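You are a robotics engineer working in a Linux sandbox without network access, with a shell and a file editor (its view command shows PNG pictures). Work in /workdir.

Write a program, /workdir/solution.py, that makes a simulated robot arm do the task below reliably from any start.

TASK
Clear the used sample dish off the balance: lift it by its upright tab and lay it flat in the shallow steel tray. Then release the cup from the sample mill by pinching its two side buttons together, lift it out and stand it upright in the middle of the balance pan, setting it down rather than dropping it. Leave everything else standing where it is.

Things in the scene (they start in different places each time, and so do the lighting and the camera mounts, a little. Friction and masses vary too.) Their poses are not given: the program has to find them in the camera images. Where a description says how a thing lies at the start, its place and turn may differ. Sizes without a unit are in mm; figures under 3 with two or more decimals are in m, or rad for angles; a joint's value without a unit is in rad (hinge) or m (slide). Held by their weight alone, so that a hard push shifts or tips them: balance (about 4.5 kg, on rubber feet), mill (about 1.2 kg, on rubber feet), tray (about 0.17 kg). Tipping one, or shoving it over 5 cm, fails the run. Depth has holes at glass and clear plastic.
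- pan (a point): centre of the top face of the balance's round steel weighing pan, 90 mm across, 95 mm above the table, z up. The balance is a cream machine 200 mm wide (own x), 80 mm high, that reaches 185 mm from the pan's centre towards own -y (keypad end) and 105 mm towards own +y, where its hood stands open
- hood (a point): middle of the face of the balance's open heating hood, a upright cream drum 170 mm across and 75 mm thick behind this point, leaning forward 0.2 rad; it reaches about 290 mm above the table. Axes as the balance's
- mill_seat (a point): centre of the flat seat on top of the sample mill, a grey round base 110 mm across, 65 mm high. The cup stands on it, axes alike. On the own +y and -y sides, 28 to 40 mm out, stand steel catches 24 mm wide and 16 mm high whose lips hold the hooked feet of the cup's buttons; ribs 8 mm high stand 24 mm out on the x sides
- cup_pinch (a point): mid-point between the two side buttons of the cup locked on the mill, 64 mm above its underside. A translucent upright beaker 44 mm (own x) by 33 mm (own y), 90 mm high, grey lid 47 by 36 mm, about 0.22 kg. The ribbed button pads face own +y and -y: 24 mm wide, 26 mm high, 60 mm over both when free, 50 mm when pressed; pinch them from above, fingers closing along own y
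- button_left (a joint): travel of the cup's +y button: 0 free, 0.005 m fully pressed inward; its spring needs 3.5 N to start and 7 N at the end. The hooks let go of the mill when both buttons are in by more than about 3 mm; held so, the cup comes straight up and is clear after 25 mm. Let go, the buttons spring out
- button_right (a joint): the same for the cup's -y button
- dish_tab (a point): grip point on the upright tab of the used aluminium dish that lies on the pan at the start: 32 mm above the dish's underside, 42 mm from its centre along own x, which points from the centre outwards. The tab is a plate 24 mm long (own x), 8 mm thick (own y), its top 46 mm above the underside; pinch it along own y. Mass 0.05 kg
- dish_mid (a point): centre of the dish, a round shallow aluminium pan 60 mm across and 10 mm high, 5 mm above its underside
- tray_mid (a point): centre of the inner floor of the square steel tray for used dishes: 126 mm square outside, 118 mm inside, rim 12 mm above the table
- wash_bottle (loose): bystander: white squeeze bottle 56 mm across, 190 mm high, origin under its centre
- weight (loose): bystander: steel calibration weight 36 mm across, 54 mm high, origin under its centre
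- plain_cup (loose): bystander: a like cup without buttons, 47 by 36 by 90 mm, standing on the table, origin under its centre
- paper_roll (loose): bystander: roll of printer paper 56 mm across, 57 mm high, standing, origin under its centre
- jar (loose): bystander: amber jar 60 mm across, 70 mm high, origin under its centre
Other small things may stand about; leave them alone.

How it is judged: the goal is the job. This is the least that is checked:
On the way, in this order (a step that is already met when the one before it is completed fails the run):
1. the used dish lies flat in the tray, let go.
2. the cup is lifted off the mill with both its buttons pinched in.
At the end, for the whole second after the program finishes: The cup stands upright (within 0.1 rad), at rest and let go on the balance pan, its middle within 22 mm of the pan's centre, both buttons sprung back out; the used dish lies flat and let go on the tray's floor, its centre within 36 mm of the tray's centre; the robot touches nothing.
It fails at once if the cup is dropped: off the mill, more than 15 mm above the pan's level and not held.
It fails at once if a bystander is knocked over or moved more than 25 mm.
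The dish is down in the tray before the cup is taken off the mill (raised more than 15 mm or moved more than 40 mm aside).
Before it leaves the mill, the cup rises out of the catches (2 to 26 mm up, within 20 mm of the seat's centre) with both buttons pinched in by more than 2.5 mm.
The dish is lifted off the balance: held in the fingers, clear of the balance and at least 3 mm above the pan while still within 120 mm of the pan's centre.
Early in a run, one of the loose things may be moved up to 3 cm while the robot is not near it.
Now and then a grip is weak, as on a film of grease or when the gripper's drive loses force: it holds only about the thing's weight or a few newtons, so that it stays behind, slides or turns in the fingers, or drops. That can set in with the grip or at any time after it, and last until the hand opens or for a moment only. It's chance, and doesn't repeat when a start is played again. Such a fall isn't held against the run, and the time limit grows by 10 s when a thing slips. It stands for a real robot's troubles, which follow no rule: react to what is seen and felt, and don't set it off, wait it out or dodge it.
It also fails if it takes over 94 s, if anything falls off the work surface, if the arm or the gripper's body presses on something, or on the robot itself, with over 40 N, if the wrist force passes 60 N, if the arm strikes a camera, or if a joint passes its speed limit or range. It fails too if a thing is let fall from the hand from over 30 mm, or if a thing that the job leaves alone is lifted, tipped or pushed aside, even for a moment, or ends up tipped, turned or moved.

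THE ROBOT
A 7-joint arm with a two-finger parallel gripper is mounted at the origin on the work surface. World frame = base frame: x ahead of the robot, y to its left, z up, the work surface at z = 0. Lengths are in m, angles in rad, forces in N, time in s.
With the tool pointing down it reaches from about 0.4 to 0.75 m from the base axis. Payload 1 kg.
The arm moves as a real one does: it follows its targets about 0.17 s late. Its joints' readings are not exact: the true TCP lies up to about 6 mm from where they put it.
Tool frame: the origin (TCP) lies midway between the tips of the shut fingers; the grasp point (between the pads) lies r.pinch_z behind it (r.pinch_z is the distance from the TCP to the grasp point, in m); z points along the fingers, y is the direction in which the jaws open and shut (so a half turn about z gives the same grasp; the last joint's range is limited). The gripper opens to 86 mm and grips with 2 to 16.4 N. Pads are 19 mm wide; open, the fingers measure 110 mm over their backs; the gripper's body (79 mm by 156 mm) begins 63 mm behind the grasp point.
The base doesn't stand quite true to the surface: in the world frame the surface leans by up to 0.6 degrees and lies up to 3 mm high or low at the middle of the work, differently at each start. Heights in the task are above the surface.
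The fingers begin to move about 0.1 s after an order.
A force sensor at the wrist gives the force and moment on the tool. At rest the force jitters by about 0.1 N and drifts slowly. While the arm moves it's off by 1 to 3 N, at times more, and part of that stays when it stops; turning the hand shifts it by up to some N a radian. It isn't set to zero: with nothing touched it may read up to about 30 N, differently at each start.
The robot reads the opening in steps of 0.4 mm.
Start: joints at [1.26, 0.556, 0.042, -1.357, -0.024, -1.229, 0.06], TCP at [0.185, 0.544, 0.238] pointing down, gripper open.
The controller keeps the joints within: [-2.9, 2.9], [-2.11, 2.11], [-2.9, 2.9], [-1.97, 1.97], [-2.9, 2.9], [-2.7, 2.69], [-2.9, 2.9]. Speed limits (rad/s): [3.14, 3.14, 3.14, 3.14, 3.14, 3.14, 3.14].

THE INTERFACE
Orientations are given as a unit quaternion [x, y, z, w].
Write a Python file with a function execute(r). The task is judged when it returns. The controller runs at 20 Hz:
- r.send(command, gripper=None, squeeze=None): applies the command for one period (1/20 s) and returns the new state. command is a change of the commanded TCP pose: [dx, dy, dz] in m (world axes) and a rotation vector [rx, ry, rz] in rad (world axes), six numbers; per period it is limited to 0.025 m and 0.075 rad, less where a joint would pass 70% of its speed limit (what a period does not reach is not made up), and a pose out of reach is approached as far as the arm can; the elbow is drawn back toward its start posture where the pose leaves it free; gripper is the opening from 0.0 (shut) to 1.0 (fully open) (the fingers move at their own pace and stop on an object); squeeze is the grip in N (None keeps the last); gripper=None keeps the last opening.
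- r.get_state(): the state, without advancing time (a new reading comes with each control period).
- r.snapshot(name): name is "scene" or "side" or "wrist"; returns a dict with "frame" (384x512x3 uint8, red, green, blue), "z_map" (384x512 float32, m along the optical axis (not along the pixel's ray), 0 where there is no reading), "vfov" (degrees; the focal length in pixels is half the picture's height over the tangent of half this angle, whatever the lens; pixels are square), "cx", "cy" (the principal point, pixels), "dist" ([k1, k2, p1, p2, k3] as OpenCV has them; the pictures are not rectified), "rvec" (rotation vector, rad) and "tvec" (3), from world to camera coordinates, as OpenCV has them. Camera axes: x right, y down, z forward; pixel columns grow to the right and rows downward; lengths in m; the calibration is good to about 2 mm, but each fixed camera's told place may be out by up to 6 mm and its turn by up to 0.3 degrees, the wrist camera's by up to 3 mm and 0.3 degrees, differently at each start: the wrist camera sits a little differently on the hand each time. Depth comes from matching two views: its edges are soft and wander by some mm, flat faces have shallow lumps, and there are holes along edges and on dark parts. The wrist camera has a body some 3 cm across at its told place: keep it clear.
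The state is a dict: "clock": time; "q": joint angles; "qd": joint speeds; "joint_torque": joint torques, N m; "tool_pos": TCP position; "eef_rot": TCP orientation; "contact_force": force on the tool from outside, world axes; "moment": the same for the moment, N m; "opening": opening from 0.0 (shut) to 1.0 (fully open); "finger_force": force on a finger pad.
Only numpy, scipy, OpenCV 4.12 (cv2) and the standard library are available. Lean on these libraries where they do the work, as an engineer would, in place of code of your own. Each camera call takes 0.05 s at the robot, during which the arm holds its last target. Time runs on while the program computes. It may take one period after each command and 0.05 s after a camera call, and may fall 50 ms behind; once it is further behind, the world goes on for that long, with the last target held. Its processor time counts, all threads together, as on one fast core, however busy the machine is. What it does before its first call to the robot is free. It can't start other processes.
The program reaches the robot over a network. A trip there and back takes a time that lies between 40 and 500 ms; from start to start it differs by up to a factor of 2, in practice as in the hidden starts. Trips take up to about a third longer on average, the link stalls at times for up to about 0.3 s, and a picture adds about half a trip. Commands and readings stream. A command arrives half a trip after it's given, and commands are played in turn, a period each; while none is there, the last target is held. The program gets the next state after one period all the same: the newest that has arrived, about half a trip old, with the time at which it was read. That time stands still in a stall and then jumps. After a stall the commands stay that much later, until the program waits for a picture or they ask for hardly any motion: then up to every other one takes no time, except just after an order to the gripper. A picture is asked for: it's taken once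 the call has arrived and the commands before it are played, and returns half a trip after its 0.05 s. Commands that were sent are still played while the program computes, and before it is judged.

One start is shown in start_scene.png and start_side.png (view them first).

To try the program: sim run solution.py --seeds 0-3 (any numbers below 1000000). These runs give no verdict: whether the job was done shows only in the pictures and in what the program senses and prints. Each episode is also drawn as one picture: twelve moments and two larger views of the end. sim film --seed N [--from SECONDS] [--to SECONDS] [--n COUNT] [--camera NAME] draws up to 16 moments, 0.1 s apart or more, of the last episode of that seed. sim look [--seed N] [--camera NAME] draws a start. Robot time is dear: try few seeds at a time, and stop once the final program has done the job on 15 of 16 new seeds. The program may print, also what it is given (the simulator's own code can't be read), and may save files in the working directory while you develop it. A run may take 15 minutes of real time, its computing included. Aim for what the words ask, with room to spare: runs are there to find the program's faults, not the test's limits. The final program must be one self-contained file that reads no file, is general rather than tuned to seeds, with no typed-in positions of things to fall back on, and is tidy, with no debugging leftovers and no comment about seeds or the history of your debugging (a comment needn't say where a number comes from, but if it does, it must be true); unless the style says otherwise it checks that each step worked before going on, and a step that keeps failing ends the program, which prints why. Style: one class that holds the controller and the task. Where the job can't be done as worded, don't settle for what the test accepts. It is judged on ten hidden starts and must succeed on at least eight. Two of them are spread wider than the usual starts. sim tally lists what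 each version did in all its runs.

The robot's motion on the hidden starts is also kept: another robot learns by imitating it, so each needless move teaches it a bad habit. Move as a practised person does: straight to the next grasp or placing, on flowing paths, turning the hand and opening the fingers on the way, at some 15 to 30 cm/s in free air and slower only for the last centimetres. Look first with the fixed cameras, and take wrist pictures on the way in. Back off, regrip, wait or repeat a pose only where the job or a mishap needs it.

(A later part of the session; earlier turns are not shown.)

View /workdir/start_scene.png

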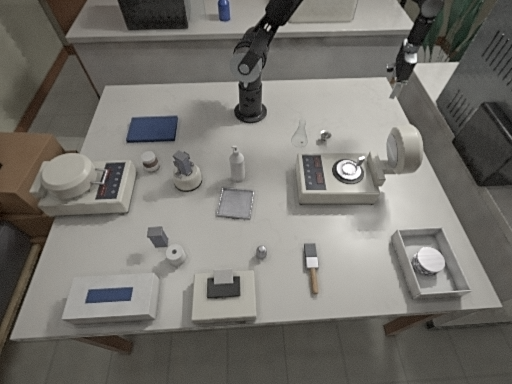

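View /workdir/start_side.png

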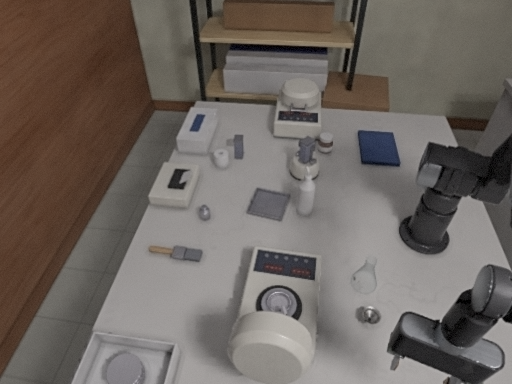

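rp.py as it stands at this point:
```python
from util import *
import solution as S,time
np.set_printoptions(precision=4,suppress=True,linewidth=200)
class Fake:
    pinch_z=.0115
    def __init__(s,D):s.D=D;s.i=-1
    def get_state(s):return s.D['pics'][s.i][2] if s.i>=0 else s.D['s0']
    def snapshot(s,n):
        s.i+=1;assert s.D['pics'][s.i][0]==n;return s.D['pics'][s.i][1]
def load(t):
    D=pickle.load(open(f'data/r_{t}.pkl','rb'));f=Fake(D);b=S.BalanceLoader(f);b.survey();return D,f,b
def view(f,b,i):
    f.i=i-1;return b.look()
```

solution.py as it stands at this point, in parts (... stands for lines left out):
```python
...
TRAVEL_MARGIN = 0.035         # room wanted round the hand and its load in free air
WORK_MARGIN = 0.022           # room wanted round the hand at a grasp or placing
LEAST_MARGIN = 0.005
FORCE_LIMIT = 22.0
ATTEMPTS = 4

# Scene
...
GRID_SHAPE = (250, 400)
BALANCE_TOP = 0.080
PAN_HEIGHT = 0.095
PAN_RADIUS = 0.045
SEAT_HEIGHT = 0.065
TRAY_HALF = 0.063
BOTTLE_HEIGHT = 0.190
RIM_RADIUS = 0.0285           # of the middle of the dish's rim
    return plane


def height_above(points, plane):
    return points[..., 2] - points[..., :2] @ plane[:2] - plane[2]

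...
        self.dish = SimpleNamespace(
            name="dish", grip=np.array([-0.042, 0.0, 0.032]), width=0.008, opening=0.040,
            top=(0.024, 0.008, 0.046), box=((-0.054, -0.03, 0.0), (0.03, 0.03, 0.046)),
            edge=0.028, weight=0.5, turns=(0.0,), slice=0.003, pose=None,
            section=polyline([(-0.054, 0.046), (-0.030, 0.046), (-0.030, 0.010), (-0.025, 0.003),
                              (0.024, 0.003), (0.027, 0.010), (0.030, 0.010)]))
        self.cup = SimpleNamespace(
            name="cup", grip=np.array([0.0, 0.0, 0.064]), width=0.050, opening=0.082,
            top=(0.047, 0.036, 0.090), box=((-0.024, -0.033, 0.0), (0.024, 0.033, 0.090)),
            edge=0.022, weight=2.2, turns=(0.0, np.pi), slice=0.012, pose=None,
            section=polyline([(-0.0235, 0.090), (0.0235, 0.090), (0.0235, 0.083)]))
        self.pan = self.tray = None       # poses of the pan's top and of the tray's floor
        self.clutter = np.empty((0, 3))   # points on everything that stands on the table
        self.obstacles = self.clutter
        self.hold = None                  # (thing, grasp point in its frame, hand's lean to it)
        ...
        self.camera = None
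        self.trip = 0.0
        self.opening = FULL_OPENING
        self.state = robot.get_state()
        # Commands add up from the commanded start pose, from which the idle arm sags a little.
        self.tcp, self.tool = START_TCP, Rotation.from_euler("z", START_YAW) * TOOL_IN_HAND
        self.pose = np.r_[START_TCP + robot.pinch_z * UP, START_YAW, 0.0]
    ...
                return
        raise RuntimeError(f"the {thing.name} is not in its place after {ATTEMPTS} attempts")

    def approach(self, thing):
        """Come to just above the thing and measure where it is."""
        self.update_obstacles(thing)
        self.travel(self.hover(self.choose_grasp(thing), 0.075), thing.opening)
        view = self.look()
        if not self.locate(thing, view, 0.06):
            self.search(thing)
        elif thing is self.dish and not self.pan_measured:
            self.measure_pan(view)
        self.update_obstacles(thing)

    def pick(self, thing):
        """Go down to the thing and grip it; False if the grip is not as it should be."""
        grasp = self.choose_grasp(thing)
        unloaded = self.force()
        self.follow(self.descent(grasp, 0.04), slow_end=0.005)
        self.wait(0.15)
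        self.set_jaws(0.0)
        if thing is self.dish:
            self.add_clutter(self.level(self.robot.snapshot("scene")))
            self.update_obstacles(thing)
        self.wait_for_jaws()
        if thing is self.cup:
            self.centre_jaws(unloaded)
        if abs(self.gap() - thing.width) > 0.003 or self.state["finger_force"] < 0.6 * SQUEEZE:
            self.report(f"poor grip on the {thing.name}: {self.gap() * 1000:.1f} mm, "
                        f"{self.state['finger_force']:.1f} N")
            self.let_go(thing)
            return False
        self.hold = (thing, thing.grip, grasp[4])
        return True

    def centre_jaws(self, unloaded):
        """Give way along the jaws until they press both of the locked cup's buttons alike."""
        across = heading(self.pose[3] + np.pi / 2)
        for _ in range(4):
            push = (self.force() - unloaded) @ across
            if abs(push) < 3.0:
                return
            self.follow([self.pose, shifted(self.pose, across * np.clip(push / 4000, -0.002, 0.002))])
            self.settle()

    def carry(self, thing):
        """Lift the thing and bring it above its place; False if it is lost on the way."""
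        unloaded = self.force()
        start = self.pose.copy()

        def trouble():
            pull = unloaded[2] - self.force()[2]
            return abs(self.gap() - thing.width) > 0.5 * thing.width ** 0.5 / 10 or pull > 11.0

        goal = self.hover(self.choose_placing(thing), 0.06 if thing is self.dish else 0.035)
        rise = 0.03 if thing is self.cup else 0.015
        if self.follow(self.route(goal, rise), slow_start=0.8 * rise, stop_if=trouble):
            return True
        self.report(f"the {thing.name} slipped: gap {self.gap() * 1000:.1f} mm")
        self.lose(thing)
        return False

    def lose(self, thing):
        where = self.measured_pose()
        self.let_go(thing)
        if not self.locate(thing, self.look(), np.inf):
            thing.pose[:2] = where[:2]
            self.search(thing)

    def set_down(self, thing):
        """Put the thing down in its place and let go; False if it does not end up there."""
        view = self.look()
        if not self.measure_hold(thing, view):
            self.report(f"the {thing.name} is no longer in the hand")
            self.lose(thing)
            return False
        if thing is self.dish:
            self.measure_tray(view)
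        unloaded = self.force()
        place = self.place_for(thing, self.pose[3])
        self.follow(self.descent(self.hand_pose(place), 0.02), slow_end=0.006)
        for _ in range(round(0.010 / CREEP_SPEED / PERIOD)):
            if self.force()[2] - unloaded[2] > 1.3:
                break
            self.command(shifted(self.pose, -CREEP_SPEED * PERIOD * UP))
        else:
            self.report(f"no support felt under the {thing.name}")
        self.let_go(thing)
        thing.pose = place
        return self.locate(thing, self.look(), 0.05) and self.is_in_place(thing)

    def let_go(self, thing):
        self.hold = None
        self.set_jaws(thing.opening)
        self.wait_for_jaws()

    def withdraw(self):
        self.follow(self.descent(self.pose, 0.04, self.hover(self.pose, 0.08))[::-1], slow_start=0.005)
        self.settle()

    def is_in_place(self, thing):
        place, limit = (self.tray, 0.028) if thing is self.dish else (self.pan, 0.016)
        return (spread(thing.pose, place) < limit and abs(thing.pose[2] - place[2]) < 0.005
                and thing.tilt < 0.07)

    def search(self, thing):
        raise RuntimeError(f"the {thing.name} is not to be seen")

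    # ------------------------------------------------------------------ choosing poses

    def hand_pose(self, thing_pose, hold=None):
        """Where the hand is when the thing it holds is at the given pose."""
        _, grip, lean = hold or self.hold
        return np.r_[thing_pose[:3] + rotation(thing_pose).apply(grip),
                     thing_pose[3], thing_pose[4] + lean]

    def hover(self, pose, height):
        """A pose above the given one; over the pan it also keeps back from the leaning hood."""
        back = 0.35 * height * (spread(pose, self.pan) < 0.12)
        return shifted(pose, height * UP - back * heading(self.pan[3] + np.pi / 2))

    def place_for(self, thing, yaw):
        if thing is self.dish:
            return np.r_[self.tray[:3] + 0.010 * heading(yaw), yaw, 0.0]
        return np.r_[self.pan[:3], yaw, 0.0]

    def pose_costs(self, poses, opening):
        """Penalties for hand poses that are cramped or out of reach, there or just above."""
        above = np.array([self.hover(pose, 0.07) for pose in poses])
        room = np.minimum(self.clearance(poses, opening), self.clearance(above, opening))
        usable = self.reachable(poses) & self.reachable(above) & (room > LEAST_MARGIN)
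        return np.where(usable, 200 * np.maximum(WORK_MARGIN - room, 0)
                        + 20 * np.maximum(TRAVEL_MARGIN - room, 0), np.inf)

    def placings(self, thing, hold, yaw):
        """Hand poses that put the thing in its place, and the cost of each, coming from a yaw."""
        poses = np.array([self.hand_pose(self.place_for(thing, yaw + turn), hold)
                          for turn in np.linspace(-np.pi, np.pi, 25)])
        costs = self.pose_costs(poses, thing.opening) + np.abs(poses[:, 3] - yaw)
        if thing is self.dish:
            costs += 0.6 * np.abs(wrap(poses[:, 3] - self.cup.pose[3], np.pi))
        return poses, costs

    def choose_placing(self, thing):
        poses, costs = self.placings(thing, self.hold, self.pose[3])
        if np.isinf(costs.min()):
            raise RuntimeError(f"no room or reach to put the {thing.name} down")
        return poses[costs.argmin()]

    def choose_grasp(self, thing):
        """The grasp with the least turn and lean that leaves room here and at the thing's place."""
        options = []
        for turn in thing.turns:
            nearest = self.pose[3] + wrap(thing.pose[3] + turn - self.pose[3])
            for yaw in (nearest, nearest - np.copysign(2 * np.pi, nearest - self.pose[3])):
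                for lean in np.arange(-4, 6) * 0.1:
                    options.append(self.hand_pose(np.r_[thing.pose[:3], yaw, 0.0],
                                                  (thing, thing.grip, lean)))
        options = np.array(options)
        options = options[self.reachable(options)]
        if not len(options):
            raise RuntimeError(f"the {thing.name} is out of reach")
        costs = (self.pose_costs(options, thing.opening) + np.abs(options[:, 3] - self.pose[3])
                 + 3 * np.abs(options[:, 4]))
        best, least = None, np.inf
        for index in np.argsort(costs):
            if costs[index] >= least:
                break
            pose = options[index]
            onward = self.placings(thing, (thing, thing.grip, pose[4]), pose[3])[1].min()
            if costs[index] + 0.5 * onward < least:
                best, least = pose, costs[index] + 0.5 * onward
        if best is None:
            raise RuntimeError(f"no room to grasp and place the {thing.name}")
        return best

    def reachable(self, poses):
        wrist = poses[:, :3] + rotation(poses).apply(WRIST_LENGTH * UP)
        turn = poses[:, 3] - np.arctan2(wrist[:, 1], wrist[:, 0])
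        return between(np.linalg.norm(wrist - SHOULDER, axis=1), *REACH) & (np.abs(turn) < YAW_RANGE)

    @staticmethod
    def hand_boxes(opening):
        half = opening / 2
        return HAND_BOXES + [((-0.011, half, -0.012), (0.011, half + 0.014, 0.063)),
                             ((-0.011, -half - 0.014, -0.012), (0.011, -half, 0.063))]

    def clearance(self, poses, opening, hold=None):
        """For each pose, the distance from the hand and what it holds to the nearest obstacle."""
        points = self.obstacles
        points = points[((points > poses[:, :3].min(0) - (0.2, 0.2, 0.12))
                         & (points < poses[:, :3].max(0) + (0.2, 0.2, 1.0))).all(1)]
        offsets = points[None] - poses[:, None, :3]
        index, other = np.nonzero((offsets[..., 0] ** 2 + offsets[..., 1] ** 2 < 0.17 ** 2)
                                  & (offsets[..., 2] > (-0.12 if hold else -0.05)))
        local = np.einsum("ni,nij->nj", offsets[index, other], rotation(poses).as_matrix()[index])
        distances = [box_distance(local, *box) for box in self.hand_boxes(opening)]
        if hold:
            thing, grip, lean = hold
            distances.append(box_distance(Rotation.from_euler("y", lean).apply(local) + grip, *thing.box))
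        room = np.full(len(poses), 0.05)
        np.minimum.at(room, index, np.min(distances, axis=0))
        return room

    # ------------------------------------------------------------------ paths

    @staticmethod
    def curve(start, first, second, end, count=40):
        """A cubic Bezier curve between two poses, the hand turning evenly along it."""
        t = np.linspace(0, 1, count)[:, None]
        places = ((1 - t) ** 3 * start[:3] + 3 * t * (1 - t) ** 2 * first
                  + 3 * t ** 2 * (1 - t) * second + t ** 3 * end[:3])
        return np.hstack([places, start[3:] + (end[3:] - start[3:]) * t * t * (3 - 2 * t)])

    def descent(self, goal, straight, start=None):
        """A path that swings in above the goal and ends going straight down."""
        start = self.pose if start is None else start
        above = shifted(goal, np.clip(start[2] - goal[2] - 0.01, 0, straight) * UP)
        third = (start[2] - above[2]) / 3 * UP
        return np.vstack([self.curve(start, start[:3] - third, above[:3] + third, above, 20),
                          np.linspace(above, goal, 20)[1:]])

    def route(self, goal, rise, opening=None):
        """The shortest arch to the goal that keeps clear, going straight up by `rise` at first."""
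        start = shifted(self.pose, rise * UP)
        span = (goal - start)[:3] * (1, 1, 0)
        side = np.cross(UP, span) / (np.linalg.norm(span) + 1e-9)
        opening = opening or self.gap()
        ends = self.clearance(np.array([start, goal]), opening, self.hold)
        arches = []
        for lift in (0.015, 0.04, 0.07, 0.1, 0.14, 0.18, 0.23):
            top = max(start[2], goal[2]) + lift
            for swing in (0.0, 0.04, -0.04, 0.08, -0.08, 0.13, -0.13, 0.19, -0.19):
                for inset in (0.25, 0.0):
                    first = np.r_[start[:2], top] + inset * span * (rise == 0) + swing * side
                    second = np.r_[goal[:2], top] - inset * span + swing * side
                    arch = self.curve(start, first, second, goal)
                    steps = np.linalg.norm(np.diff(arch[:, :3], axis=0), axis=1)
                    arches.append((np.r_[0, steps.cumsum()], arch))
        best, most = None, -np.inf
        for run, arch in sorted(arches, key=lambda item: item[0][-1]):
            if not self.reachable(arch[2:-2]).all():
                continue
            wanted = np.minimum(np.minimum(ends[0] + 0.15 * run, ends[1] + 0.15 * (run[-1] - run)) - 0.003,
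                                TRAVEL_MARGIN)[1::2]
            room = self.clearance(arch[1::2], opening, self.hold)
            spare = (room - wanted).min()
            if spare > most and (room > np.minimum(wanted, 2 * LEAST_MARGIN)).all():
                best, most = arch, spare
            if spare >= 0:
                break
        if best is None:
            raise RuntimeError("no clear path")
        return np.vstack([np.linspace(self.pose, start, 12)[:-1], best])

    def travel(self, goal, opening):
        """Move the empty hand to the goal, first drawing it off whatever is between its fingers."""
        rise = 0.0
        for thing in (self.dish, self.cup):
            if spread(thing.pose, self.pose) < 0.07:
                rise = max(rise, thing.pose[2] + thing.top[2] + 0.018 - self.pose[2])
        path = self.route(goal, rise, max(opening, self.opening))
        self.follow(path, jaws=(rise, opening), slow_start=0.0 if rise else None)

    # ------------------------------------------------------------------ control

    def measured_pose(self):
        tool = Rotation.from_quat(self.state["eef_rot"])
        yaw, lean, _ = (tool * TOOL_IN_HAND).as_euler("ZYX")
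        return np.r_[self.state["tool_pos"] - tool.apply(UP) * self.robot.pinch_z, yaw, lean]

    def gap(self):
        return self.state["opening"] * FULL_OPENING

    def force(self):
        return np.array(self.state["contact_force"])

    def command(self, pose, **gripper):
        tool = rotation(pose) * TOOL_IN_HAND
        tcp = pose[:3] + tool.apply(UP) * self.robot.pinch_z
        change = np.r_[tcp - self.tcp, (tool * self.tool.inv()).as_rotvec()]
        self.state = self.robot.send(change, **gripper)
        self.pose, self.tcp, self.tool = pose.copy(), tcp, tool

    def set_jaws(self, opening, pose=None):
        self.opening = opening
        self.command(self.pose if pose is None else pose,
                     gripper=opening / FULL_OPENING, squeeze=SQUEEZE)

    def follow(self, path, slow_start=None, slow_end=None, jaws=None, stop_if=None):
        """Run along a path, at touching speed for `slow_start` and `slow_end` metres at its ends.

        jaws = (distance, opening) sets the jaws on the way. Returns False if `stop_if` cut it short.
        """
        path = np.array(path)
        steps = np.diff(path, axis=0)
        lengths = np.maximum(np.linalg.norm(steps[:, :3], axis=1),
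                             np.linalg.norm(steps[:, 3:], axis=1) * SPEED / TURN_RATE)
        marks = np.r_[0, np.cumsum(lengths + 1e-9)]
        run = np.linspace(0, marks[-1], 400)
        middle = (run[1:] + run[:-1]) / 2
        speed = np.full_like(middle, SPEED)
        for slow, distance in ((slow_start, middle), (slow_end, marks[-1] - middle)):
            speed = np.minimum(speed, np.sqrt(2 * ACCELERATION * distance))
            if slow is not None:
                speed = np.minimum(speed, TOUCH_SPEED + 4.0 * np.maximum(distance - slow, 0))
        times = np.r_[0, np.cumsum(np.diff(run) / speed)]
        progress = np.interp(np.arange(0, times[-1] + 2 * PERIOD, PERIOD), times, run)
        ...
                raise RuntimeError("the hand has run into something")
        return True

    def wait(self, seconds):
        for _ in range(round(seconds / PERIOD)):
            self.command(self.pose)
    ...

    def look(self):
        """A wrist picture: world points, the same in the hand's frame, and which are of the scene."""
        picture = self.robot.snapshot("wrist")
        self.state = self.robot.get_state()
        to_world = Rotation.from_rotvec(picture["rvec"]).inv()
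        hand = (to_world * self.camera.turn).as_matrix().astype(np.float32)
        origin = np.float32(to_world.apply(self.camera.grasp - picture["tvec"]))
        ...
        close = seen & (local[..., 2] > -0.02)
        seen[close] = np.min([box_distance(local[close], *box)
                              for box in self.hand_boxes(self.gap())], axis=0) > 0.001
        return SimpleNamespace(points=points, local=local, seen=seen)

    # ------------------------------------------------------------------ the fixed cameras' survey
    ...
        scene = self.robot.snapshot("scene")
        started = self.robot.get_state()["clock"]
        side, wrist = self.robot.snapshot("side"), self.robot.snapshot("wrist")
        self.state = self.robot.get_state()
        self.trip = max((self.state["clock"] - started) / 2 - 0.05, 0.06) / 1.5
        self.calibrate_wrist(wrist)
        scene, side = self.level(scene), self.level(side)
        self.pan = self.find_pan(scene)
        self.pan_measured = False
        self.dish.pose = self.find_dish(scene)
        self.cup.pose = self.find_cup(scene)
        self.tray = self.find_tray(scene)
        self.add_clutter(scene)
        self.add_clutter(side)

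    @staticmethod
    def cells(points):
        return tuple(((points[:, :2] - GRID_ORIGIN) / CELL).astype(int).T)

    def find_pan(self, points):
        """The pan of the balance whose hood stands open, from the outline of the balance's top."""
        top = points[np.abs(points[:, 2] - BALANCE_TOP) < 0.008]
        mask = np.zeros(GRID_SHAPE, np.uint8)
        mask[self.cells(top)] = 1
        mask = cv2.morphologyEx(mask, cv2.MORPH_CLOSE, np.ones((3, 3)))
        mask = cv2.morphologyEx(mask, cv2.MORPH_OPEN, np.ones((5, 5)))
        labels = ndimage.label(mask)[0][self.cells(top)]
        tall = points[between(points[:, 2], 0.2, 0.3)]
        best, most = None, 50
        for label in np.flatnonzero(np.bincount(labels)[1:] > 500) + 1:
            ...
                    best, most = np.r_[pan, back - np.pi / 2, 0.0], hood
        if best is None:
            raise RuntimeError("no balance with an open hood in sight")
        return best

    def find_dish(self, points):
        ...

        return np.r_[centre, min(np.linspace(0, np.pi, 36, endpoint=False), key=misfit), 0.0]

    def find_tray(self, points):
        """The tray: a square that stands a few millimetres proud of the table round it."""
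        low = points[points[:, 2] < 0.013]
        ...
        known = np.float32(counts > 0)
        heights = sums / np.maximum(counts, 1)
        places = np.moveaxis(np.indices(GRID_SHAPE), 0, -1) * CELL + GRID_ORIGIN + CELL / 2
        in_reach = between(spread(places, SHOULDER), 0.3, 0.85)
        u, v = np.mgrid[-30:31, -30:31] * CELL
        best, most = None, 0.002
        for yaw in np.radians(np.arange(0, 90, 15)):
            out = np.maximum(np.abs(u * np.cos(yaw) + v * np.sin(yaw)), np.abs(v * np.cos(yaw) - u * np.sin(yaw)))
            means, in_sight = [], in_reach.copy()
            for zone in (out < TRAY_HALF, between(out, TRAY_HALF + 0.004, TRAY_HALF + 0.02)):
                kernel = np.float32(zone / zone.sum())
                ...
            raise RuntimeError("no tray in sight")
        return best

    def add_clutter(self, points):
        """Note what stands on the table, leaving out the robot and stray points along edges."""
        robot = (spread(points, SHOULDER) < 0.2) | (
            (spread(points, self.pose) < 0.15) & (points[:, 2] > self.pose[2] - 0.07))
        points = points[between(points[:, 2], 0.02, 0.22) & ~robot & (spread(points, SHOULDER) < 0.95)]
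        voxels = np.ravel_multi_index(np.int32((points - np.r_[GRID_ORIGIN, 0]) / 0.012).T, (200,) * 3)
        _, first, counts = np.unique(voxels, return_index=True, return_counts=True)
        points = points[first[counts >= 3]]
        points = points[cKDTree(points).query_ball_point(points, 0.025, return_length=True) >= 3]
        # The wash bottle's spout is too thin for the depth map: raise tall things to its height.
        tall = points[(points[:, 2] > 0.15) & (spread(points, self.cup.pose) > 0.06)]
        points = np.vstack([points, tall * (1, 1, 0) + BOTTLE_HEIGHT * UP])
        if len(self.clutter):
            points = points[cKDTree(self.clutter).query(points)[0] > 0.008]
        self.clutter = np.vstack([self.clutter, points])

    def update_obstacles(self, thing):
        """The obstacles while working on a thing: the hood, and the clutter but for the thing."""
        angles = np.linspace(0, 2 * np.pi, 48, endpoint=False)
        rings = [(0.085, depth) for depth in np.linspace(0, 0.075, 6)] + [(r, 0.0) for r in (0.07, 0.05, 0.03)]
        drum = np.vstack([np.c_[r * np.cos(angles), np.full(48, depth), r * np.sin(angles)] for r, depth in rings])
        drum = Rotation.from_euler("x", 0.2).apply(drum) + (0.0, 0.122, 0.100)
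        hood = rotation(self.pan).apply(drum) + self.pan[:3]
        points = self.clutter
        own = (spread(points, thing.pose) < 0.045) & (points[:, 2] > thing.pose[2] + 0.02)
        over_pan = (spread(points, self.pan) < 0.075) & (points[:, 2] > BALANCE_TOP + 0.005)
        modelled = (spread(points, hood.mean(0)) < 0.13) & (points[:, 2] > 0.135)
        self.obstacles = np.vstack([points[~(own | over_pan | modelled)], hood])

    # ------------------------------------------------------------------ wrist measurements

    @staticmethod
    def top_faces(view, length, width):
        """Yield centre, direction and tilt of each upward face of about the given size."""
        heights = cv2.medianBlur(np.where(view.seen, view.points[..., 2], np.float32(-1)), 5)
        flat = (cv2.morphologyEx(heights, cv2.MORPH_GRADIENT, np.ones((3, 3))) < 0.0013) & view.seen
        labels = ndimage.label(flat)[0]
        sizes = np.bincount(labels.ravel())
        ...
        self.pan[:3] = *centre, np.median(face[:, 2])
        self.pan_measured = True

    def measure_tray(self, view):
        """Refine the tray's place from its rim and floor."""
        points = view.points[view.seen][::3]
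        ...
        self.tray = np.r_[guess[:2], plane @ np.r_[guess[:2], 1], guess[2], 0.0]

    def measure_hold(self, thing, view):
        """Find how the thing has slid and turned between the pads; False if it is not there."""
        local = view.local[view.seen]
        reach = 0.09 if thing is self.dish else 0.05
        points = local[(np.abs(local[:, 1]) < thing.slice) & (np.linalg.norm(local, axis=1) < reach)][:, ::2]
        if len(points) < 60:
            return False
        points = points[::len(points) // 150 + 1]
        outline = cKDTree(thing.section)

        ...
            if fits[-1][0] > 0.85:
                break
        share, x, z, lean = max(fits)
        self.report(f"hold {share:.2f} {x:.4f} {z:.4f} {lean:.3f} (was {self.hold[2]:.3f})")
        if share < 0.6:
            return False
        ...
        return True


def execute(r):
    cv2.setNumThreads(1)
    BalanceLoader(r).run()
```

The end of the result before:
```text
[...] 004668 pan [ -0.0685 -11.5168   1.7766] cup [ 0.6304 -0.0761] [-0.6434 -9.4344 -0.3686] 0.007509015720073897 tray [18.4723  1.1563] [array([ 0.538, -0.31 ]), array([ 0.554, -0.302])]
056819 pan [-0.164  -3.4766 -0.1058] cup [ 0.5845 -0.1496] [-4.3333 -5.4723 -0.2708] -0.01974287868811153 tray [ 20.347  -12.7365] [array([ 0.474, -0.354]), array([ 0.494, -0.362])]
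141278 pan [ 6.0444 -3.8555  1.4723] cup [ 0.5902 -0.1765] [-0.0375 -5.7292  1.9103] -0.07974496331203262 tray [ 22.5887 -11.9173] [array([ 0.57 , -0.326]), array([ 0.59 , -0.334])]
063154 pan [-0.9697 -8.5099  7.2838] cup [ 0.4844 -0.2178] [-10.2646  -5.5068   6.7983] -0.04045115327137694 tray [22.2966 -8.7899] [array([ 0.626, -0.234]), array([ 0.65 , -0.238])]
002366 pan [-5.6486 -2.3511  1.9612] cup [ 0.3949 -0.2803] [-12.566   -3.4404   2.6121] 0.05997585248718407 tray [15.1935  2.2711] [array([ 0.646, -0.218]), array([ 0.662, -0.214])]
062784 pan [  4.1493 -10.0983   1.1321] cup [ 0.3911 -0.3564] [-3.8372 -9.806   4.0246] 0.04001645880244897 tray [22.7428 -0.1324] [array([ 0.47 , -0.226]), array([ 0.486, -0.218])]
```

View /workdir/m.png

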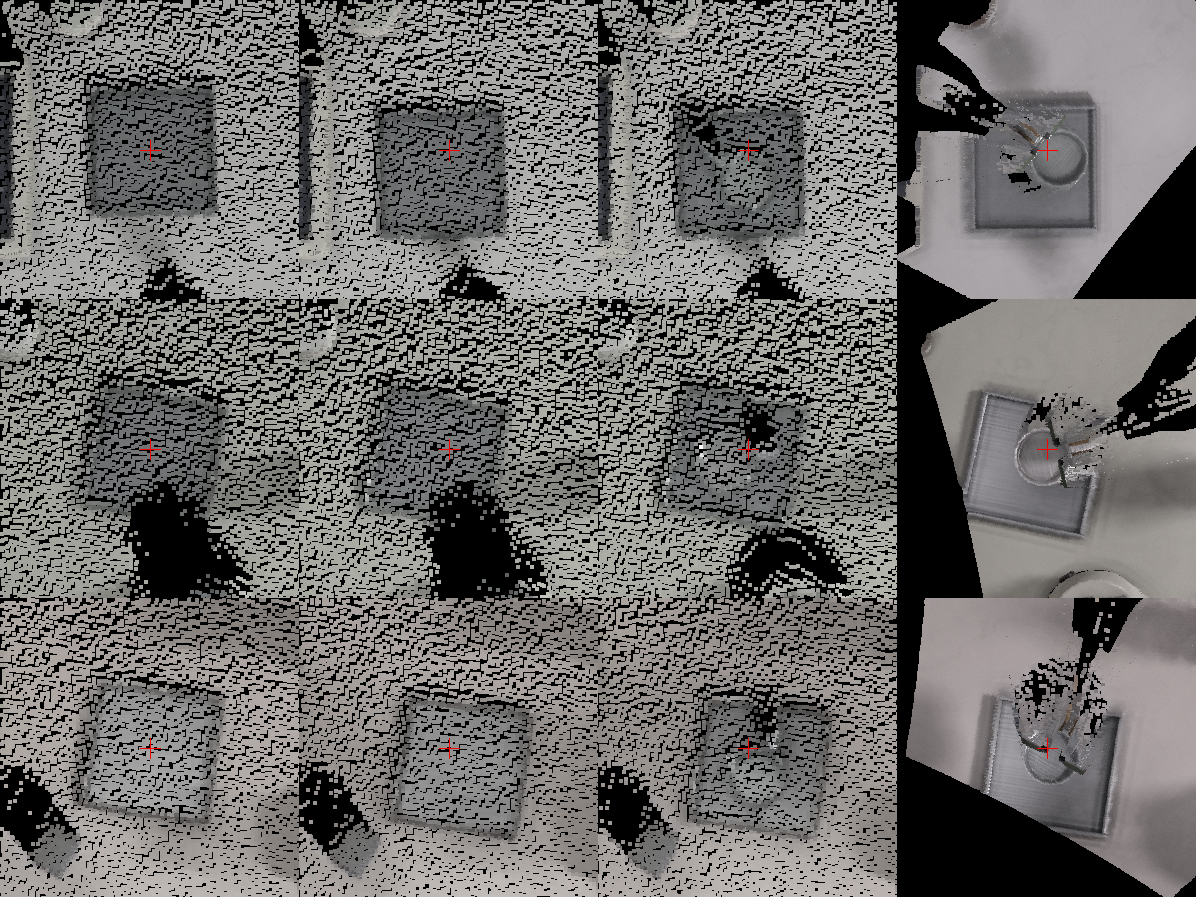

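```bash
cd /workdir; python3 - <<'E'
s=open('solution.py').read()
def cut(a,b,new):
    global s
    i=s.index(a);j=s.index(b,i);s=s[:i]+new+s[j:]
def rep(a,b):
    global s
    assert s.count(a)==1,(a,s.count(a));s=s.replace(a,b)
cut("    def approach(self, thing):","    # ------------------------------------------------------------------ choosing poses",'''    def approach(self, thing):
        """Come to just above the thing and measure where it is."""
        self.update_obstacles(thing)
        self.travel(self.hover(self.choose_grasp(thing), 0.075), thing.opening)
        view = self.look()
        if not self.locate(thing, view, 0.06):
            self.search(thing, thing.pose)
        elif self.scene_error is None:
            self.measure_pan(view)
        self.update_obstacles(thing)

    def pick(self, thing):
        """Go down to the thing and grip it; False if the grip is not as it should be."""
        grasp = self.choose_grasp(thing)
        if self.is_locked(thing):
            # The hand strays by some mm when its joints reverse, enough to snag a hook on its
            # catch. Ending low and easing up to the buttons gets that over before the grip.
            self.follow(self.descent(shifted(grasp, -0.006 * UP), 0.045), slow_end=0.0)
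            self.wait(0.1)
            self.glide(0.006 * UP, 0.3)
        else:
            self.follow(self.descent(grasp, 0.04), slow_end=0.005)
        self.wait(0.15)
        self.set_jaws(0.0)
        if thing is self.dish:
            self.resurvey()
        self.wait_for_jaws()
        if self.is_locked(thing):
            self.centre_jaws()
        if abs(self.gap() - thing.width) > 0.003 or self.state["finger_force"] < 0.6 * SQUEEZE:
            self.report(f"poor grip on the {thing.name}: {self.gap() * 1000:.1f} mm, "
                        f"{self.state['finger_force']:.1f} N")
            self.let_go(thing)
            return False
        self.hold = (thing, thing.grip, grasp[4] - self.facing(thing.pose, grasp[3])[4])
        return True

    def centre_jaws(self):
        """Give way along the jaws until they press both of the locked cup's buttons alike."""
        across = heading(self.pose[3] + np.pi / 2)
        for _ in range(3):
            push = self.load() @ across
            if abs(push) < 4.0:
                return
            self.glide(across * np.clip(push / 5000, -0.002, 0.002), 0.15)
            self.settle()

    def unlatch(self):
        """Ease the pinched cup's hooks past the catches, so little that a snag cannot lift the mill."""
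        seated, level = self.pose.copy(), self.state["tool_pos"][2]
        across = heading(self.pose[3] + np.pi / 2)
        for _ in range(3):
            deadline = self.state["clock"] + self.trip + 1.5
            while self.load()[2] > -SNAG_FORCE and self.state["clock"] < deadline:
                if self.state["tool_pos"][2] > level + 0.005:
                    return True
                rise = min(0.018 * PERIOD, level + 0.008 - self.tcp[2])
                self.command(shifted(self.pose, max(rise, 0) * UP))
            self.glide((level + 0.004 - self.tcp[2]) * UP, 0.1)
            self.wait(0.2)
            moment = (self.state["moment"] - self.unloaded["moment"]) @ heading(self.pose[3])
            side = np.sign(SENSOR_HEIGHT * self.load() @ across - moment)
            self.report("a hook has snagged")
            self.glide(-0.002 * side * across, 0.2)
            self.settle()
        self.follow([self.pose, seated], slow_end=0.01)
        self.let_go(self.cup)
        return False

    def carry(self, thing):
        """Lift the thing and bring it above its place; False if it is lost on the way."""
        locked = self.is_locked(thing)
        self.update_obstacles(thing)
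        goal = self.hover(self.choose_placing(thing), thing.hover)
        path = self.route(goal, 0.032 if locked else 0.015)
        if locked:
            if not self.unlatch():
                return False
            path = np.vstack([self.pose, path[np.argmax(path[:, 2] > self.pose[2]):]])
        if self.follow(path, slow_start=0.01, stop_if=lambda: not self.is_held(thing)):
            return True
        self.recover(thing)
        return False

    def set_down(self, thing):
        """Put the thing down in its place and let go; False if it does not end up there."""
        view = self.look()
        if not self.is_held(thing):
            self.recover(thing)
            return False
        self.measure_hold(thing, view)
        if thing is self.dish:
            self.measure_tray(view)
        place = self.place_for(thing, self.pose[3])
        arc = self.levelling(thing, place)
        self.follow(np.vstack([self.descent(arc[0], 0.02), arc]),
                    slow_end=0.006 + 0.5 * np.linalg.norm(arc[-1, :3] - arc[0, :3]),
                    stop_if=lambda: not self.is_held(thing) or self.load()[2] > 15.0)
        self.feel_for_support(thing)
        self.let_go(thing)
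        thing.pose = place
        if not self.locate(thing, self.look(), 0.1):
            self.search(thing, place)
        return self.is_in_place(thing)

    def feel_for_support(self, thing):
        """Creep down until the thing is borne by what lies under it."""
        for _ in range(round(0.010 / CREEP_SPEED / PERIOD)):
            arrived = self.state["tool_pos"][2] < self.tcp[2] + 0.004
            if self.load()[2] > (1.3 if arrived else 4.0) or not self.is_held(thing):
                return
            self.command(shifted(self.pose, -CREEP_SPEED * PERIOD * UP))
        self.report(f"no support felt under the {thing.name}")

    def let_go(self, thing):
        self.hold = None
        self.set_jaws(thing.opening)
        self.wait_for_jaws()

    def withdraw(self):
        self.follow(self.descent(self.pose, 0.04, self.hover(self.pose, 0.08))[::-1], slow_start=0.005)
        self.settle()

    def recover(self, thing):
        """After a slip: lower whatever the fingers have caught on, open them and find the thing."""
        self.report(f"the {thing.name} slipped out of the grip")
        where = self.measured_pose()
        if self.gap() > 0.02:
            self.settle()
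            for _ in range(60):
                if self.load()[2] > -SNAG_FORCE:
                    break
                self.command(shifted(self.pose, -TOUCH_SPEED * PERIOD * UP))
        self.let_go(thing)
        if not self.locate(thing, self.look(), np.inf):
            self.search(thing, where)

    def search(self, thing, where):
        """Look for the thing from higher up, over the given place and then round it."""
        for offset in ((0, 0), (0, -0.13), (0.1, 0), (0, 0.13), (-0.1, 0)):
            spot = where[:2] + offset
            outward = np.arctan2(spot[1], spot[0])
            distance = np.clip(np.linalg.norm(spot) - 0.02, 0.42, 0.70)
            poses = np.array([np.r_[distance * heading(outward) + height * UP, yaw, 0.0]
                              for yaw in (self.pose[3], outward) for height in (0.2, 0.25, 0.32)])
            usable = self.reachable(poses) & (self.clearance(poses, FULL_OPENING) > WORK_MARGIN)
            if usable.any():
                self.travel(poses[usable][0], FULL_OPENING)
                if self.locate(thing, self.look(), np.inf):
                    return
        raise RuntimeError(f"the {thing.name} is not to be found lying so that it can be gripped")

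    def is_held(self, thing):
        return self.gap() > thing.width - 0.0045

    def is_locked(self, thing):
        return thing is self.cup and spread(thing.pose, self.seat) < 0.04

    def is_in_place(self, thing):
        place, limit = (self.tray, 0.028) if thing is self.dish else (self.pan, 0.016)
        return (spread(thing.pose, place) < limit and abs(thing.pose[2] - place[2]) < 0.005
                and thing.tilt < 0.07)

''')
cut("    def choose_grasp(self, thing):","    def reachable",'''    @staticmethod
    def facing(pose, yaw):
        """The pose of a thing that is alike at both ends, told from the end nearest to `yaw`."""
        return np.r_[pose[:3], yaw, pose[4] * np.sign(np.cos(yaw - pose[3]))]

    def choose_grasp(self, thing):
        """The grasp with the least turn and lean that leaves room here and at the thing's place."""
        holds, poses = [], []
        for turn in thing.turns:
            nearest = wrap(thing.pose[3] + turn - self.pose[3])
            for yaw in self.pose[3] + np.array([nearest, nearest - np.copysign(2 * np.pi, nearest)]):
                seen = self.facing(thing.pose, yaw)
                for lean in np.arange(-4, 6) * 0.1 - seen[4] / 2:
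                    if max(abs(lean), abs(lean + seen[4])) < MAX_LEAN:
                        holds.append((thing, thing.grip, lean))
                        poses.append(self.hand_pose(seen, holds[-1]))
        poses = np.array(poses)
        costs = (self.pose_costs(poses, thing.opening) + np.abs(poses[:, 3] - self.pose[3])
                 + 1.5 * (np.abs(poses[:, 4]) + np.abs([hold[2] for hold in holds])))
        best, least = None, np.inf
        for index in np.argsort(costs):
            if costs[index] >= least:
                break
            total = costs[index] + 0.5 * self.placings(thing, holds[index], poses[index, 3])[1].min()
            if total < least:
                best, least = poses[index], total
        if best is None:
            raise RuntimeError(f"no room or reach to grasp and place the {thing.name}")
        return best

    def levelling(self, thing, place):
        """Hand poses that lay the thing flat about its low edge, should it hang turned in the grip."""
        _, grip, lean = self.hold
        tilt = self.pose[4] - lean
        edge = np.array([np.copysign(thing.edge, tilt), 0.0, 0.0])
        pivot = place[:3] + rotation(place).apply(edge)
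        # The hand leans along as far as there is room; for the rest the thing swivels in the pads.
        leans = np.linspace(lean, self.pose[4], 6)
        ends = np.array([self.hand_pose(place, (thing, grip, value)) for value in leans])
        usable = np.isfinite(self.pose_costs(ends, thing.opening)) & (np.abs(leans) < 0.5)
        final = leans[usable][0] if usable.any() else self.pose[4]
        return np.array([
            np.r_[pivot + rotation(np.r_[place[:4], tilt * (1 - t)]).apply(grip - edge),
                  place[3], self.pose[4] + t * (final - self.pose[4])] for t in np.linspace(0, 1, 12)])

''')
rep("""        above = np.array([self.hover(pose, 0.07) for pose in poses])
        room = np.minimum(self.clearance(poses, opening), self.clearance(above, opening))
        usable = self.reachable(poses) & self.reachable(above) & (room > LEAST_MARGIN)
        return np.where(usable, 200 * np.maximum(WORK_MARGIN - room, 0)
                        + 20 * np.maximum(TRAVEL_MARGIN - room, 0), np.inf)
""","""        above = np.array([self.hover(pose, 0.07) for pose in poses])
        usable = self.reachable(poses) & self.reachable(above)
        room = np.zeros(len(poses))
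        if usable.any():
            room[usable] = np.minimum(self.clearance(poses[usable], opening),
                                      self.clearance(above[usable], opening))
        return np.where(room > LEAST_MARGIN, 200 * np.maximum(WORK_MARGIN - room, 0)
                        + 20 * np.maximum(TRAVEL_MARGIN - room, 0), np.inf)
""")
rep("""        ends = self.clearance(np.array([start, goal]), opening, self.hold)
""","""        margin = self.hold[0].margin if self.hold else TRAVEL_MARGIN
        ends = self.clearance(np.array([start, goal]), opening, self.hold) - 0.003
""")
rep("""np.minimum(np.minimum(ends[0] + 0.15 * run, ends[1] + 0.15 * (run[-1] - run)) - 0.003,
                                TRAVEL_MARGIN)[1::2]""","""np.minimum(ends[0] + 0.15 * run, ends[1] + 0.15 * (run[-1] - run)).clip(max=margin)[1::2]""")
rep("room = np.full(len(poses), 0.05)","room = np.full(len(poses), 0.06)")
rep("""    def force(self):
        return np.array(self.state["contact_force"])
""",'''    def load(self):
        """The force on the hand over what it read at the last wrist picture, taken in free air."""
        return self.state["contact_force"] - self.unloaded["contact_force"]
''')
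cut("        unloaded = self.force()\n        for pose, distance","    def wait(self",'''        for index, (pose, distance) in enumerate(zip(poses, progress)):
            if jaws and distance >= jaws[0]:
                self.set_jaws(jaws[1], pose)
                jaws = None
            else:
                self.command(pose)
            if stop_if and stop_if():
                return False
            if np.linalg.norm(self.load()) > FORCE_LIMIT:
                for earlier in poses[index::-1][:round((self.trip + 0.4) / PERIOD)]:
                    self.command(earlier)
                raise RuntimeError("the hand has run into something")
        return True

    def glide(self, offset, seconds):
        """A small move at an even pace."""
        count = round(seconds / PERIOD)
        for _ in range(count):
            self.command(shifted(self.pose, offset / count))

''')
rep("""        picture = self.robot.snapshot("wrist")
        self.state = self.robot.get_state()
""","""        picture = self.robot.snapshot("wrist")
        self.state = self.unloaded = self.robot.get_state()
""")
rep("return SimpleNamespace(points=points, local=local, seen=seen)","return SimpleNamespace(points=points, local=local, seen=seen,\n                               eye=to_world.apply(-np.asarray(picture[\"tvec\"])))")
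rep("""        self.state = self.robot.get_state()
        self.trip""","""        self.state = self.unloaded = self.robot.get_state()
        self.trip""")
rep("        self.state = robot.get_state()\n","        self.state = self.unloaded = robot.get_state()\n")
cut("        self.pan = self.find_pan(scene)","    @staticmethod\n    def cells",'''        self.pan = self.find_pan(scene)
        self.dish.pose = self.find_dish(scene)
        self.cup.pose = self.find_cup(scene)
        self.seat = self.cup.pose.copy()
        self.tray = self.find_tray(scene, SHOULDER, 0.85)
        if self.tray is None:
            raise RuntimeError("no tray in sight")
        self.add_clutter(scene)
        self.add_clutter(side)

    def resurvey(self):
        """Look the table over again, as something may have been moved since the start."""
        points = self.level(self.robot.snapshot("scene"))
        if self.scene_error is not None:
            points -= self.scene_error
        self.add_clutter(points)
        tray = self.find_tray(points, self.tray, 0.045)
        if tray is not None and spread(self.dish.pose, self.tray) > 0.12:
            self.tray[[0, 1, 3]] = tray[[0, 1, 3]]

''')
rep("def find_tray(self, points):","def find_tray(self, points, centre, radius):")
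rep("in_reach = between(spread(places, SHOULDER), 0.3, 0.85)","allowed = (spread(places, SHOULDER) > 0.3) & (spread(places, centre) < radius)")
rep("in_reach.copy()","allowed.copy()")
rep("""        if best is None:
            raise RuntimeError("no tray in sight")
        return best
""","        return best\n")
cut("    def add_clutter","    # ------------------------------------------------------------------ wrist measurements",'''    def add_clutter(self, points):
        """Note what stands on the table, but for the robot, the dish, the cup and stray points."""
        robot = (spread(points, SHOULDER) < 0.2) | (
            (spread(points, self.pose) < 0.15) & (points[:, 2] > self.pose[2] - 0.07))
        cup = (spread(points, self.seat) < 0.06) & (points[:, 2] > SEAT_HEIGHT + 0.02)
        dish = (spread(points, self.pan) < 0.075) & (points[:, 2] > BALANCE_TOP + 0.005)
        hood = (spread(points, self.hood().mean(0)) < 0.13) & (points[:, 2] > 0.135)
        points = points[between(points[:, 2], 0.02, 0.22) & (spread(points, SHOULDER) < 0.95)
                        & ~(robot | cup | dish | hood)]
        voxels = np.int32((points - np.r_[GRID_ORIGIN, 0]) / 0.012) @ (200 * 200, 200, 1)
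        _, first, counts = np.unique(voxels, return_index=True, return_counts=True)
        points = points[first[counts >= 3]]
        points = points[cKDTree(points).query_ball_point(points, 0.025, return_length=True) >= 3]
        # The wash bottle's spout is too thin for the depth map: raise tall things to its height.
        points = np.vstack([points, points[points[:, 2] > 0.15] * (1, 1, 0) + BOTTLE_HEIGHT * UP])
        if len(self.clutter):
            points = points[cKDTree(self.clutter).query(points)[0] > 0.008]
        self.clutter = np.vstack([self.clutter, points])

    def hood(self):
        """Points on the open hood's face and round side."""
        angles = np.linspace(0, 2 * np.pi, 48, endpoint=False)
        rings = [(0.085, depth) for depth in np.linspace(0, 0.075, 6)] + [(0.07, 0), (0.05, 0), (0.03, 0)]
        drum = np.vstack([np.c_[radius * np.cos(angles), np.full(48, depth), radius * np.sin(angles)]
                          for radius, depth in rings])
        drum = Rotation.from_euler("x", 0.2).apply(drum) + HOOD_FROM_PAN
        return rotation(self.pan).apply(drum) + self.pan[:3]

    def update_obstacles(self, thing):
        """What to keep clear of while working on the thing: the clutter, the hood, the other thing."""
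        other = self.cup if thing is self.dish else self.dish
        block = np.stack(np.meshgrid(*np.linspace(*other.box, 6).T), axis=-1).reshape(-1, 3)
        self.obstacles = np.vstack([self.clutter, self.hood(),
                                    rotation(other.pose).apply(block) + other.pose[:3]])

''')
cut("    @staticmethod\n    def top_faces","    def measure_tray",'''    @staticmethod
    def top_faces(view, length, width):
        """Yield the centre, lengthwise yaw and normal of each upward face of about the given size."""
        heights = cv2.medianBlur(np.where(view.seen, view.points[..., 2], np.float32(-1)), 5)
        flat = (cv2.morphologyEx(heights, cv2.MORPH_GRADIENT, np.ones((3, 3))) < 0.0016) & view.seen
        labels = ndimage.label(flat)[0]
        sizes = np.bincount(labels.ravel())
        for label, bounds in enumerate(ndimage.find_objects(labels), 1):
            if not 30 < sizes[label] < 20000:
                continue
            window = tuple(slice(max(bound.start - 4, 0), bound.stop + 4) for bound in bounds)
            points = view.points[window]
            plane = fit_plane(points[labels[window] == label], (0.02, 0.003))
            face = points[view.seen[window] & (np.abs(height_above(points, plane)) < 0.0015)]
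            if len(face) < 30:
                continue
            normal = plane_normal(plane)
            to_world = Rotation.align_vectors([normal], [UP])[0]
            face = to_world.apply(face, inverse=True)
            centre, long, short, direction = bounding_rectangle(face)
            if not (-0.007 < long - length < 0.003 and -0.004 < short - width < 0.003):
                continue
            # Edges that face away from the camera are eaten into; those facing it are true.
            centre = np.r_[centre, np.median(face[:, 2])]
            sight = to_world.apply(view.eye, inverse=True) - centre
            for axis, missing in ((heading(direction), length - long),
                                  (heading(direction + np.pi / 2), width - short)):
                centre -= axis * np.clip(sight @ axis / 0.02, -1, 1) * np.clip(missing / 2, 0, 0.002)
            along = to_world.apply(heading(direction))
            yield to_world.apply(centre), np.arctan2(along[1], along[0]), normal

    def locate(self, thing, view, radius):
        """Update the thing's pose if the view shows it within `radius` of where it was."""
        confirm = self.confirm_dish if thing is self.dish else self.confirm_cup
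        view = SimpleNamespace(points=view.points, eye=view.eye,
                               seen=view.seen & (spread(view.points, thing.pose) < radius + 0.08))
        points = view.points[view.seen]
        for top, yaw, normal in self.top_faces(view, *thing.top[:2]):
            found = confirm(points[spread(points, top) < 0.095], top, yaw, normal)
            if found and spread(found[0], thing.pose) < radius:
                origin, yaw, normal = found
                thing.tilt = np.arccos(normal[2])
                lean = np.arctan2(normal @ heading(yaw), normal[2]) if thing.tilt > 0.05 else 0.0
                thing.pose = np.r_[origin, yaw, lean]
                return True
        return False

    def confirm_dish(self, points, tab, direction, _):
        """Origin, yaw and normal of the dish, if a floor with a round rim adjoins the tab."""
        for yaw in (direction, direction + np.pi):
            centre = tab - self.dish.grip[0] * heading(yaw)
            floor = points[spread(points, centre) < 0.015]
            if len(floor) < 50 or abs(tab[2] - np.median(floor[:, 2]) - 0.043) > 0.02:
                continue
            plane = fit_plane(floor, (0.01, 0.002))
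            normal = plane_normal(plane)
            to_world = Rotation.align_vectors([normal], [UP])[0]
            local = to_world.apply(points - tab, inverse=True)
            level = np.median((floor - tab) @ normal)
            centre = -self.dish.grip[0] * heading(yaw)
            rim = local[between(local[:, 2] - level, 0.004, 0.009) & (spread(local, centre) < 0.04)]
            if len(rim) < 50 or abs(level + 0.043) > 0.005:
                continue
            centre = optimize.least_squares(lambda guess: spread(rim, guess) - RIM_RADIUS, centre[:2],
                                            loss="cauchy", f_scale=0.001, x_scale=0.01).x
            ring = rim[np.abs(spread(rim, centre) - RIM_RADIUS) < 0.003, :2] - centre
            sectors = np.unique(np.floor(np.arctan2(ring[:, 1], ring[:, 0]) * 6 / np.pi))
            if len(sectors) >= 9 and len(ring) > 0.4 * len(rim):
                along = to_world.apply(np.r_[centre, 0] / np.linalg.norm(centre))
                origin = tab - self.dish.grip[0] * along - self.dish.top[2] * normal
                return origin, np.arctan2(along[1], along[0]), normal
        return None

    def confirm_cup(self, points, lid, yaw, normal):
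        """Origin, yaw and normal of the cup, if sprung-out buttons show below the lid."""
        across = np.cross(normal, heading(yaw))
        across /= np.linalg.norm(across)
        local = (points - lid) @ np.c_[np.cross(across, normal), across, normal]
        buttons = ((np.abs(local[:, 0]) < 0.013) & between(np.abs(local[:, 1]), 0.026, 0.034)
                   & between(local[:, 2], -0.019, -0.008))
        if buttons.sum() < 15:
            return None
        return lid - self.cup.top[2] * (normal if normal[2] < np.cos(0.05) else UP), yaw, normal

    def measure_pan(self, view):
        """Refine the pan's place from the face that shows round the dish, and the survey with it."""
        level = (view.seen & (spread(view.points, self.pan) < 0.07)
                 & (np.abs(view.points[..., 2] - self.dish.pose[2]) < 0.002))
        face = view.points[ndimage.binary_opening(level, np.ones((3, 3)))]
        if len(face) < 200:
            raise RuntimeError("the dish does not lie on a pan")
        centre, radius = cv2.minEnclosingCircle(np.ascontiguousarray(face[:, :2]))
        if abs(radius - PAN_RADIUS) > 0.006:
            raise RuntimeError("the pan's edge is not to be made out")
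        self.scene_error = np.r_[self.pan[:2] - centre, 0.0]
        self.pan[:3] = *centre, np.median(face[:, 2])
        self.clutter -= self.scene_error
        for pose in (self.tray, self.seat, self.cup.pose):
            pose[:3] -= self.scene_error

''')
cut('''        """Find how the thing has slid''',"        points = points[::len",'''        """Find how the thing has slid and turned between the pads, if the view shows it."""
        local = view.local[view.seen]
        reach = 0.09 if thing is self.dish else 0.05
        points = local[(np.abs(local[:, 1]) < thing.slice) & (np.linalg.norm(local, axis=1) < reach)][:, ::2]
        if len(points) < 60:
            return
''')
cut('        self.report(f"hold {share',"\n\ndef execute",'''        if share > 0.6:
            if abs(lean - self.hold[2]) > 0.1 or np.hypot(x - thing.grip[0], z - thing.grip[2]) > 0.007:
                self.report(f"the {thing.name} has shifted in the grip, turning by "
                            f"{self.hold[2] - lean:.2f} rad")
            self.hold = (thing, np.array([x, 0.0, z]), lean)
''')
rep("def height_above(","def plane_normal(plane):\n    normal = np.r_[-plane[:2], 1.0]\n    return normal / np.linalg.norm(normal)\n\n\ndef height_above(")
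rep("FORCE_LIMIT = 22.0\n","MAX_LEAN = 0.9\nFORCE_LIMIT = 30.0\nSNAG_FORCE = 6.0              # a pull well over the cup's weight and well under the mill's\n")
rep("REACH = (","SENSOR_HEIGHT = 0.23          # of the force sensor above the gripped cup\nREACH = (")
rep("PAN_RADIUS = 0.045\n","PAN_RADIUS = 0.045\nHOOD_FROM_PAN = (0.0, 0.122, 0.100)\n")
rep("edge=0.028, weight=0.5, turns=(0.0,), slice=0.003, pose=None,","edge=0.028, hover=0.06, margin=0.05, turns=(0.0,), slice=0.003, pose=None, tilt=0.0,")
rep("edge=0.022, weight=2.2, turns=(0.0, np.pi), slice=0.012, pose=None,","edge=0.022, hover=0.035, margin=0.035, turns=(0.0, np.pi), slice=0.012, pose=None, tilt=0.0,")
rep("        self.pan = self.tray = None       # poses of the pan's top and of the tray's floor\n","        self.pan = self.tray = self.seat = None   # poses of the pan, the tray's floor, the mill's seat\n        self.scene_error = None           # of the scene camera's places, once the wrist has seen the pan\n")
open('solution.py','w').write(s)
E
cat > t5.py <<'E'
from rp import *
for t in ['018093','062495','004668','056819','002366','062784']:
    D,f,b=load(t)
    v=view(f,b,3);print(t,b.locate(b.dish,v,.06),b.dish.pose,b.dish.tilt);b.measure_pan(v);f.i=3;b.resurvey();t0=b.tray.copy()
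    v=view(f,b,5);b.measure_tray(v);print('  tray',b.tray-t0)
    v=view(f,b,6);print('  ',b.locate(b.dish,v,9),b.dish.pose,b.dish.tilt,b.is_in_place(b.dish))
    v=view(f,b,7);print('  ',b.locate(b.cup,v,.06),b.cup.pose,b.cup.tilt)
    v=view(f,b,9);print('  ',b.locate(b.cup,v,9),b.cup.pose-b.pan,b.cup.tilt,b.is_in_place(b.cup))
import shutil;shutil.copy('/tmp/r_141278.pkl','data/r_x.pkl')
D,f,b=load('x')
for i in range(3,12):v=view(f,b,i);print(b.locate(b.cup,v,.06),b.cup.pose,b.cup.tilt)
E
python3 t5.py
```

```text
018093 True [0.6222 0.176  0.0953 0.8929 0.    ] 0.009515952106293114
  tray [-0.0014  0.      0.0029  0.0101  0.    ]
   True [ 0.465  -0.3667  0.0059  0.897   0.    ] 0.0070434516218992 True
   True [ 0.71   -0.0869  0.065   2.9121  0.    ] 0.0008179449314809323
   True [ 0.0026 -0.0009  0.0002  2.7446  0.    ] 0.010955747720310757 True
062495 True [ 0.6518  0.1096  0.1009 -1.3568  0.    ] 0.021276481697541552
  tray [0.0056 0.0023 0.0039 0.0575 0.    ]
   True [ 0.401  -0.3188  0.0068 -1.3248  0.    ] 0.006385476416247771 True
   True [ 0.5587 -0.2459  0.0685  0.5424  0.    ] 0.008293936089632258
   True [ 0.0013 -0.0012 -0.0005  1.0105  0.    ] 0.017237184368469428 True
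004668 True [ 0.5777  0.2082  0.0966 -0.4966  0.    ] 0.004593730844867747
  tray [ 0.0025  0.0052 -0.0014  0.11    0.    ]
   True [ 0.5695 -0.3144 -0.0003 -0.4893  0.    ] 0.008102994400927486 True
   True [ 0.6291 -0.085   0.0646  2.1017  0.    ] 0.00581587557488285
   True [ 0.0022 -0.0003 -0.0003  2.2506  0.    ] 0.012205954039681765 True
056819 True [ 0.4879  0.2157  0.0949 -1.1834  0.    ] 0.02592318559834495
  tray [ 0.0003 -0.0008 -0.0009 -0.0028  0.    ]
   True [ 0.5012 -0.3773  0.0012 -1.1705  0.    ] 0.016082191171815842 True
   True [ 0.5795 -0.155   0.0647  2.3363  0.    ] 0.017562786319799732
   True [ 0.0012 -0.0001 -0.0002  2.3001  0.    ] 0.013792055314559272 True
002366 True [0.5227 0.26   0.097  1.2412 0.    ] 0.006528563864450082
  tray [ 0.0032 -0.0017  0.0028 -0.1057  0.    ]
   True [ 0.6663 -0.2062  0.0052  1.2231  0.    ] 0.004367595105207478 True
   True [ 0.3822 -0.2839  0.0676  2.8525  0.    ] 0.009559612022234229
   True [ 0.0022 -0.0002 -0.0003  2.7378  0.    ] 0.007101769692510469 True
062784 True [ 0.6093  0.162   0.0961 -0.3685  0.    ] 0.018652303295019046
  tray [-0.0013 -0.0001  0.0039  0.0814  0.    ]
   True [ 0.5044 -0.2316  0.0068 -0.3919  0.    ] 0.0038803286776369146 True
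   True [ 0.3877 -0.3667  0.069   0.9999  0.    ] 0.005281338361830386
   True [ 0.0018 -0.0009 -0.0006  0.3742  0.    ] 0.007846183249064654 True
True [ 0.5896 -0.1816  0.067   2.353   0.    ] 0.0034411840077764547
True [ 0.5942 -0.1874  0.0717  2.3676  0.225 ] 0.22497983029475266
True [ 0.5953 -0.1872  0.0718  2.3437  0.2226] 0.2227091962814957
True [ 0.5956 -0.1884  0.0727  2.3579  0.2687] 0.2687819056309204
True [ 0.5958 -0.1895  0.0756  2.3515  0.4228] 0.42283449237999476
True [ 0.5978 -0.1888  0.076   2.3274  0.4335] 0.4338967558719708
True [ 0.5976 -0.1893  0.0763  2.3568  0.4403] 0.4403205346269424
True [ 0.5973 -0.1888  0.0769  2.3425  0.4907] 0.49098331130282036
False [ 0.5973 -0.1888  0.0769  2.3425  0.4907] 0.49098331130282036
```

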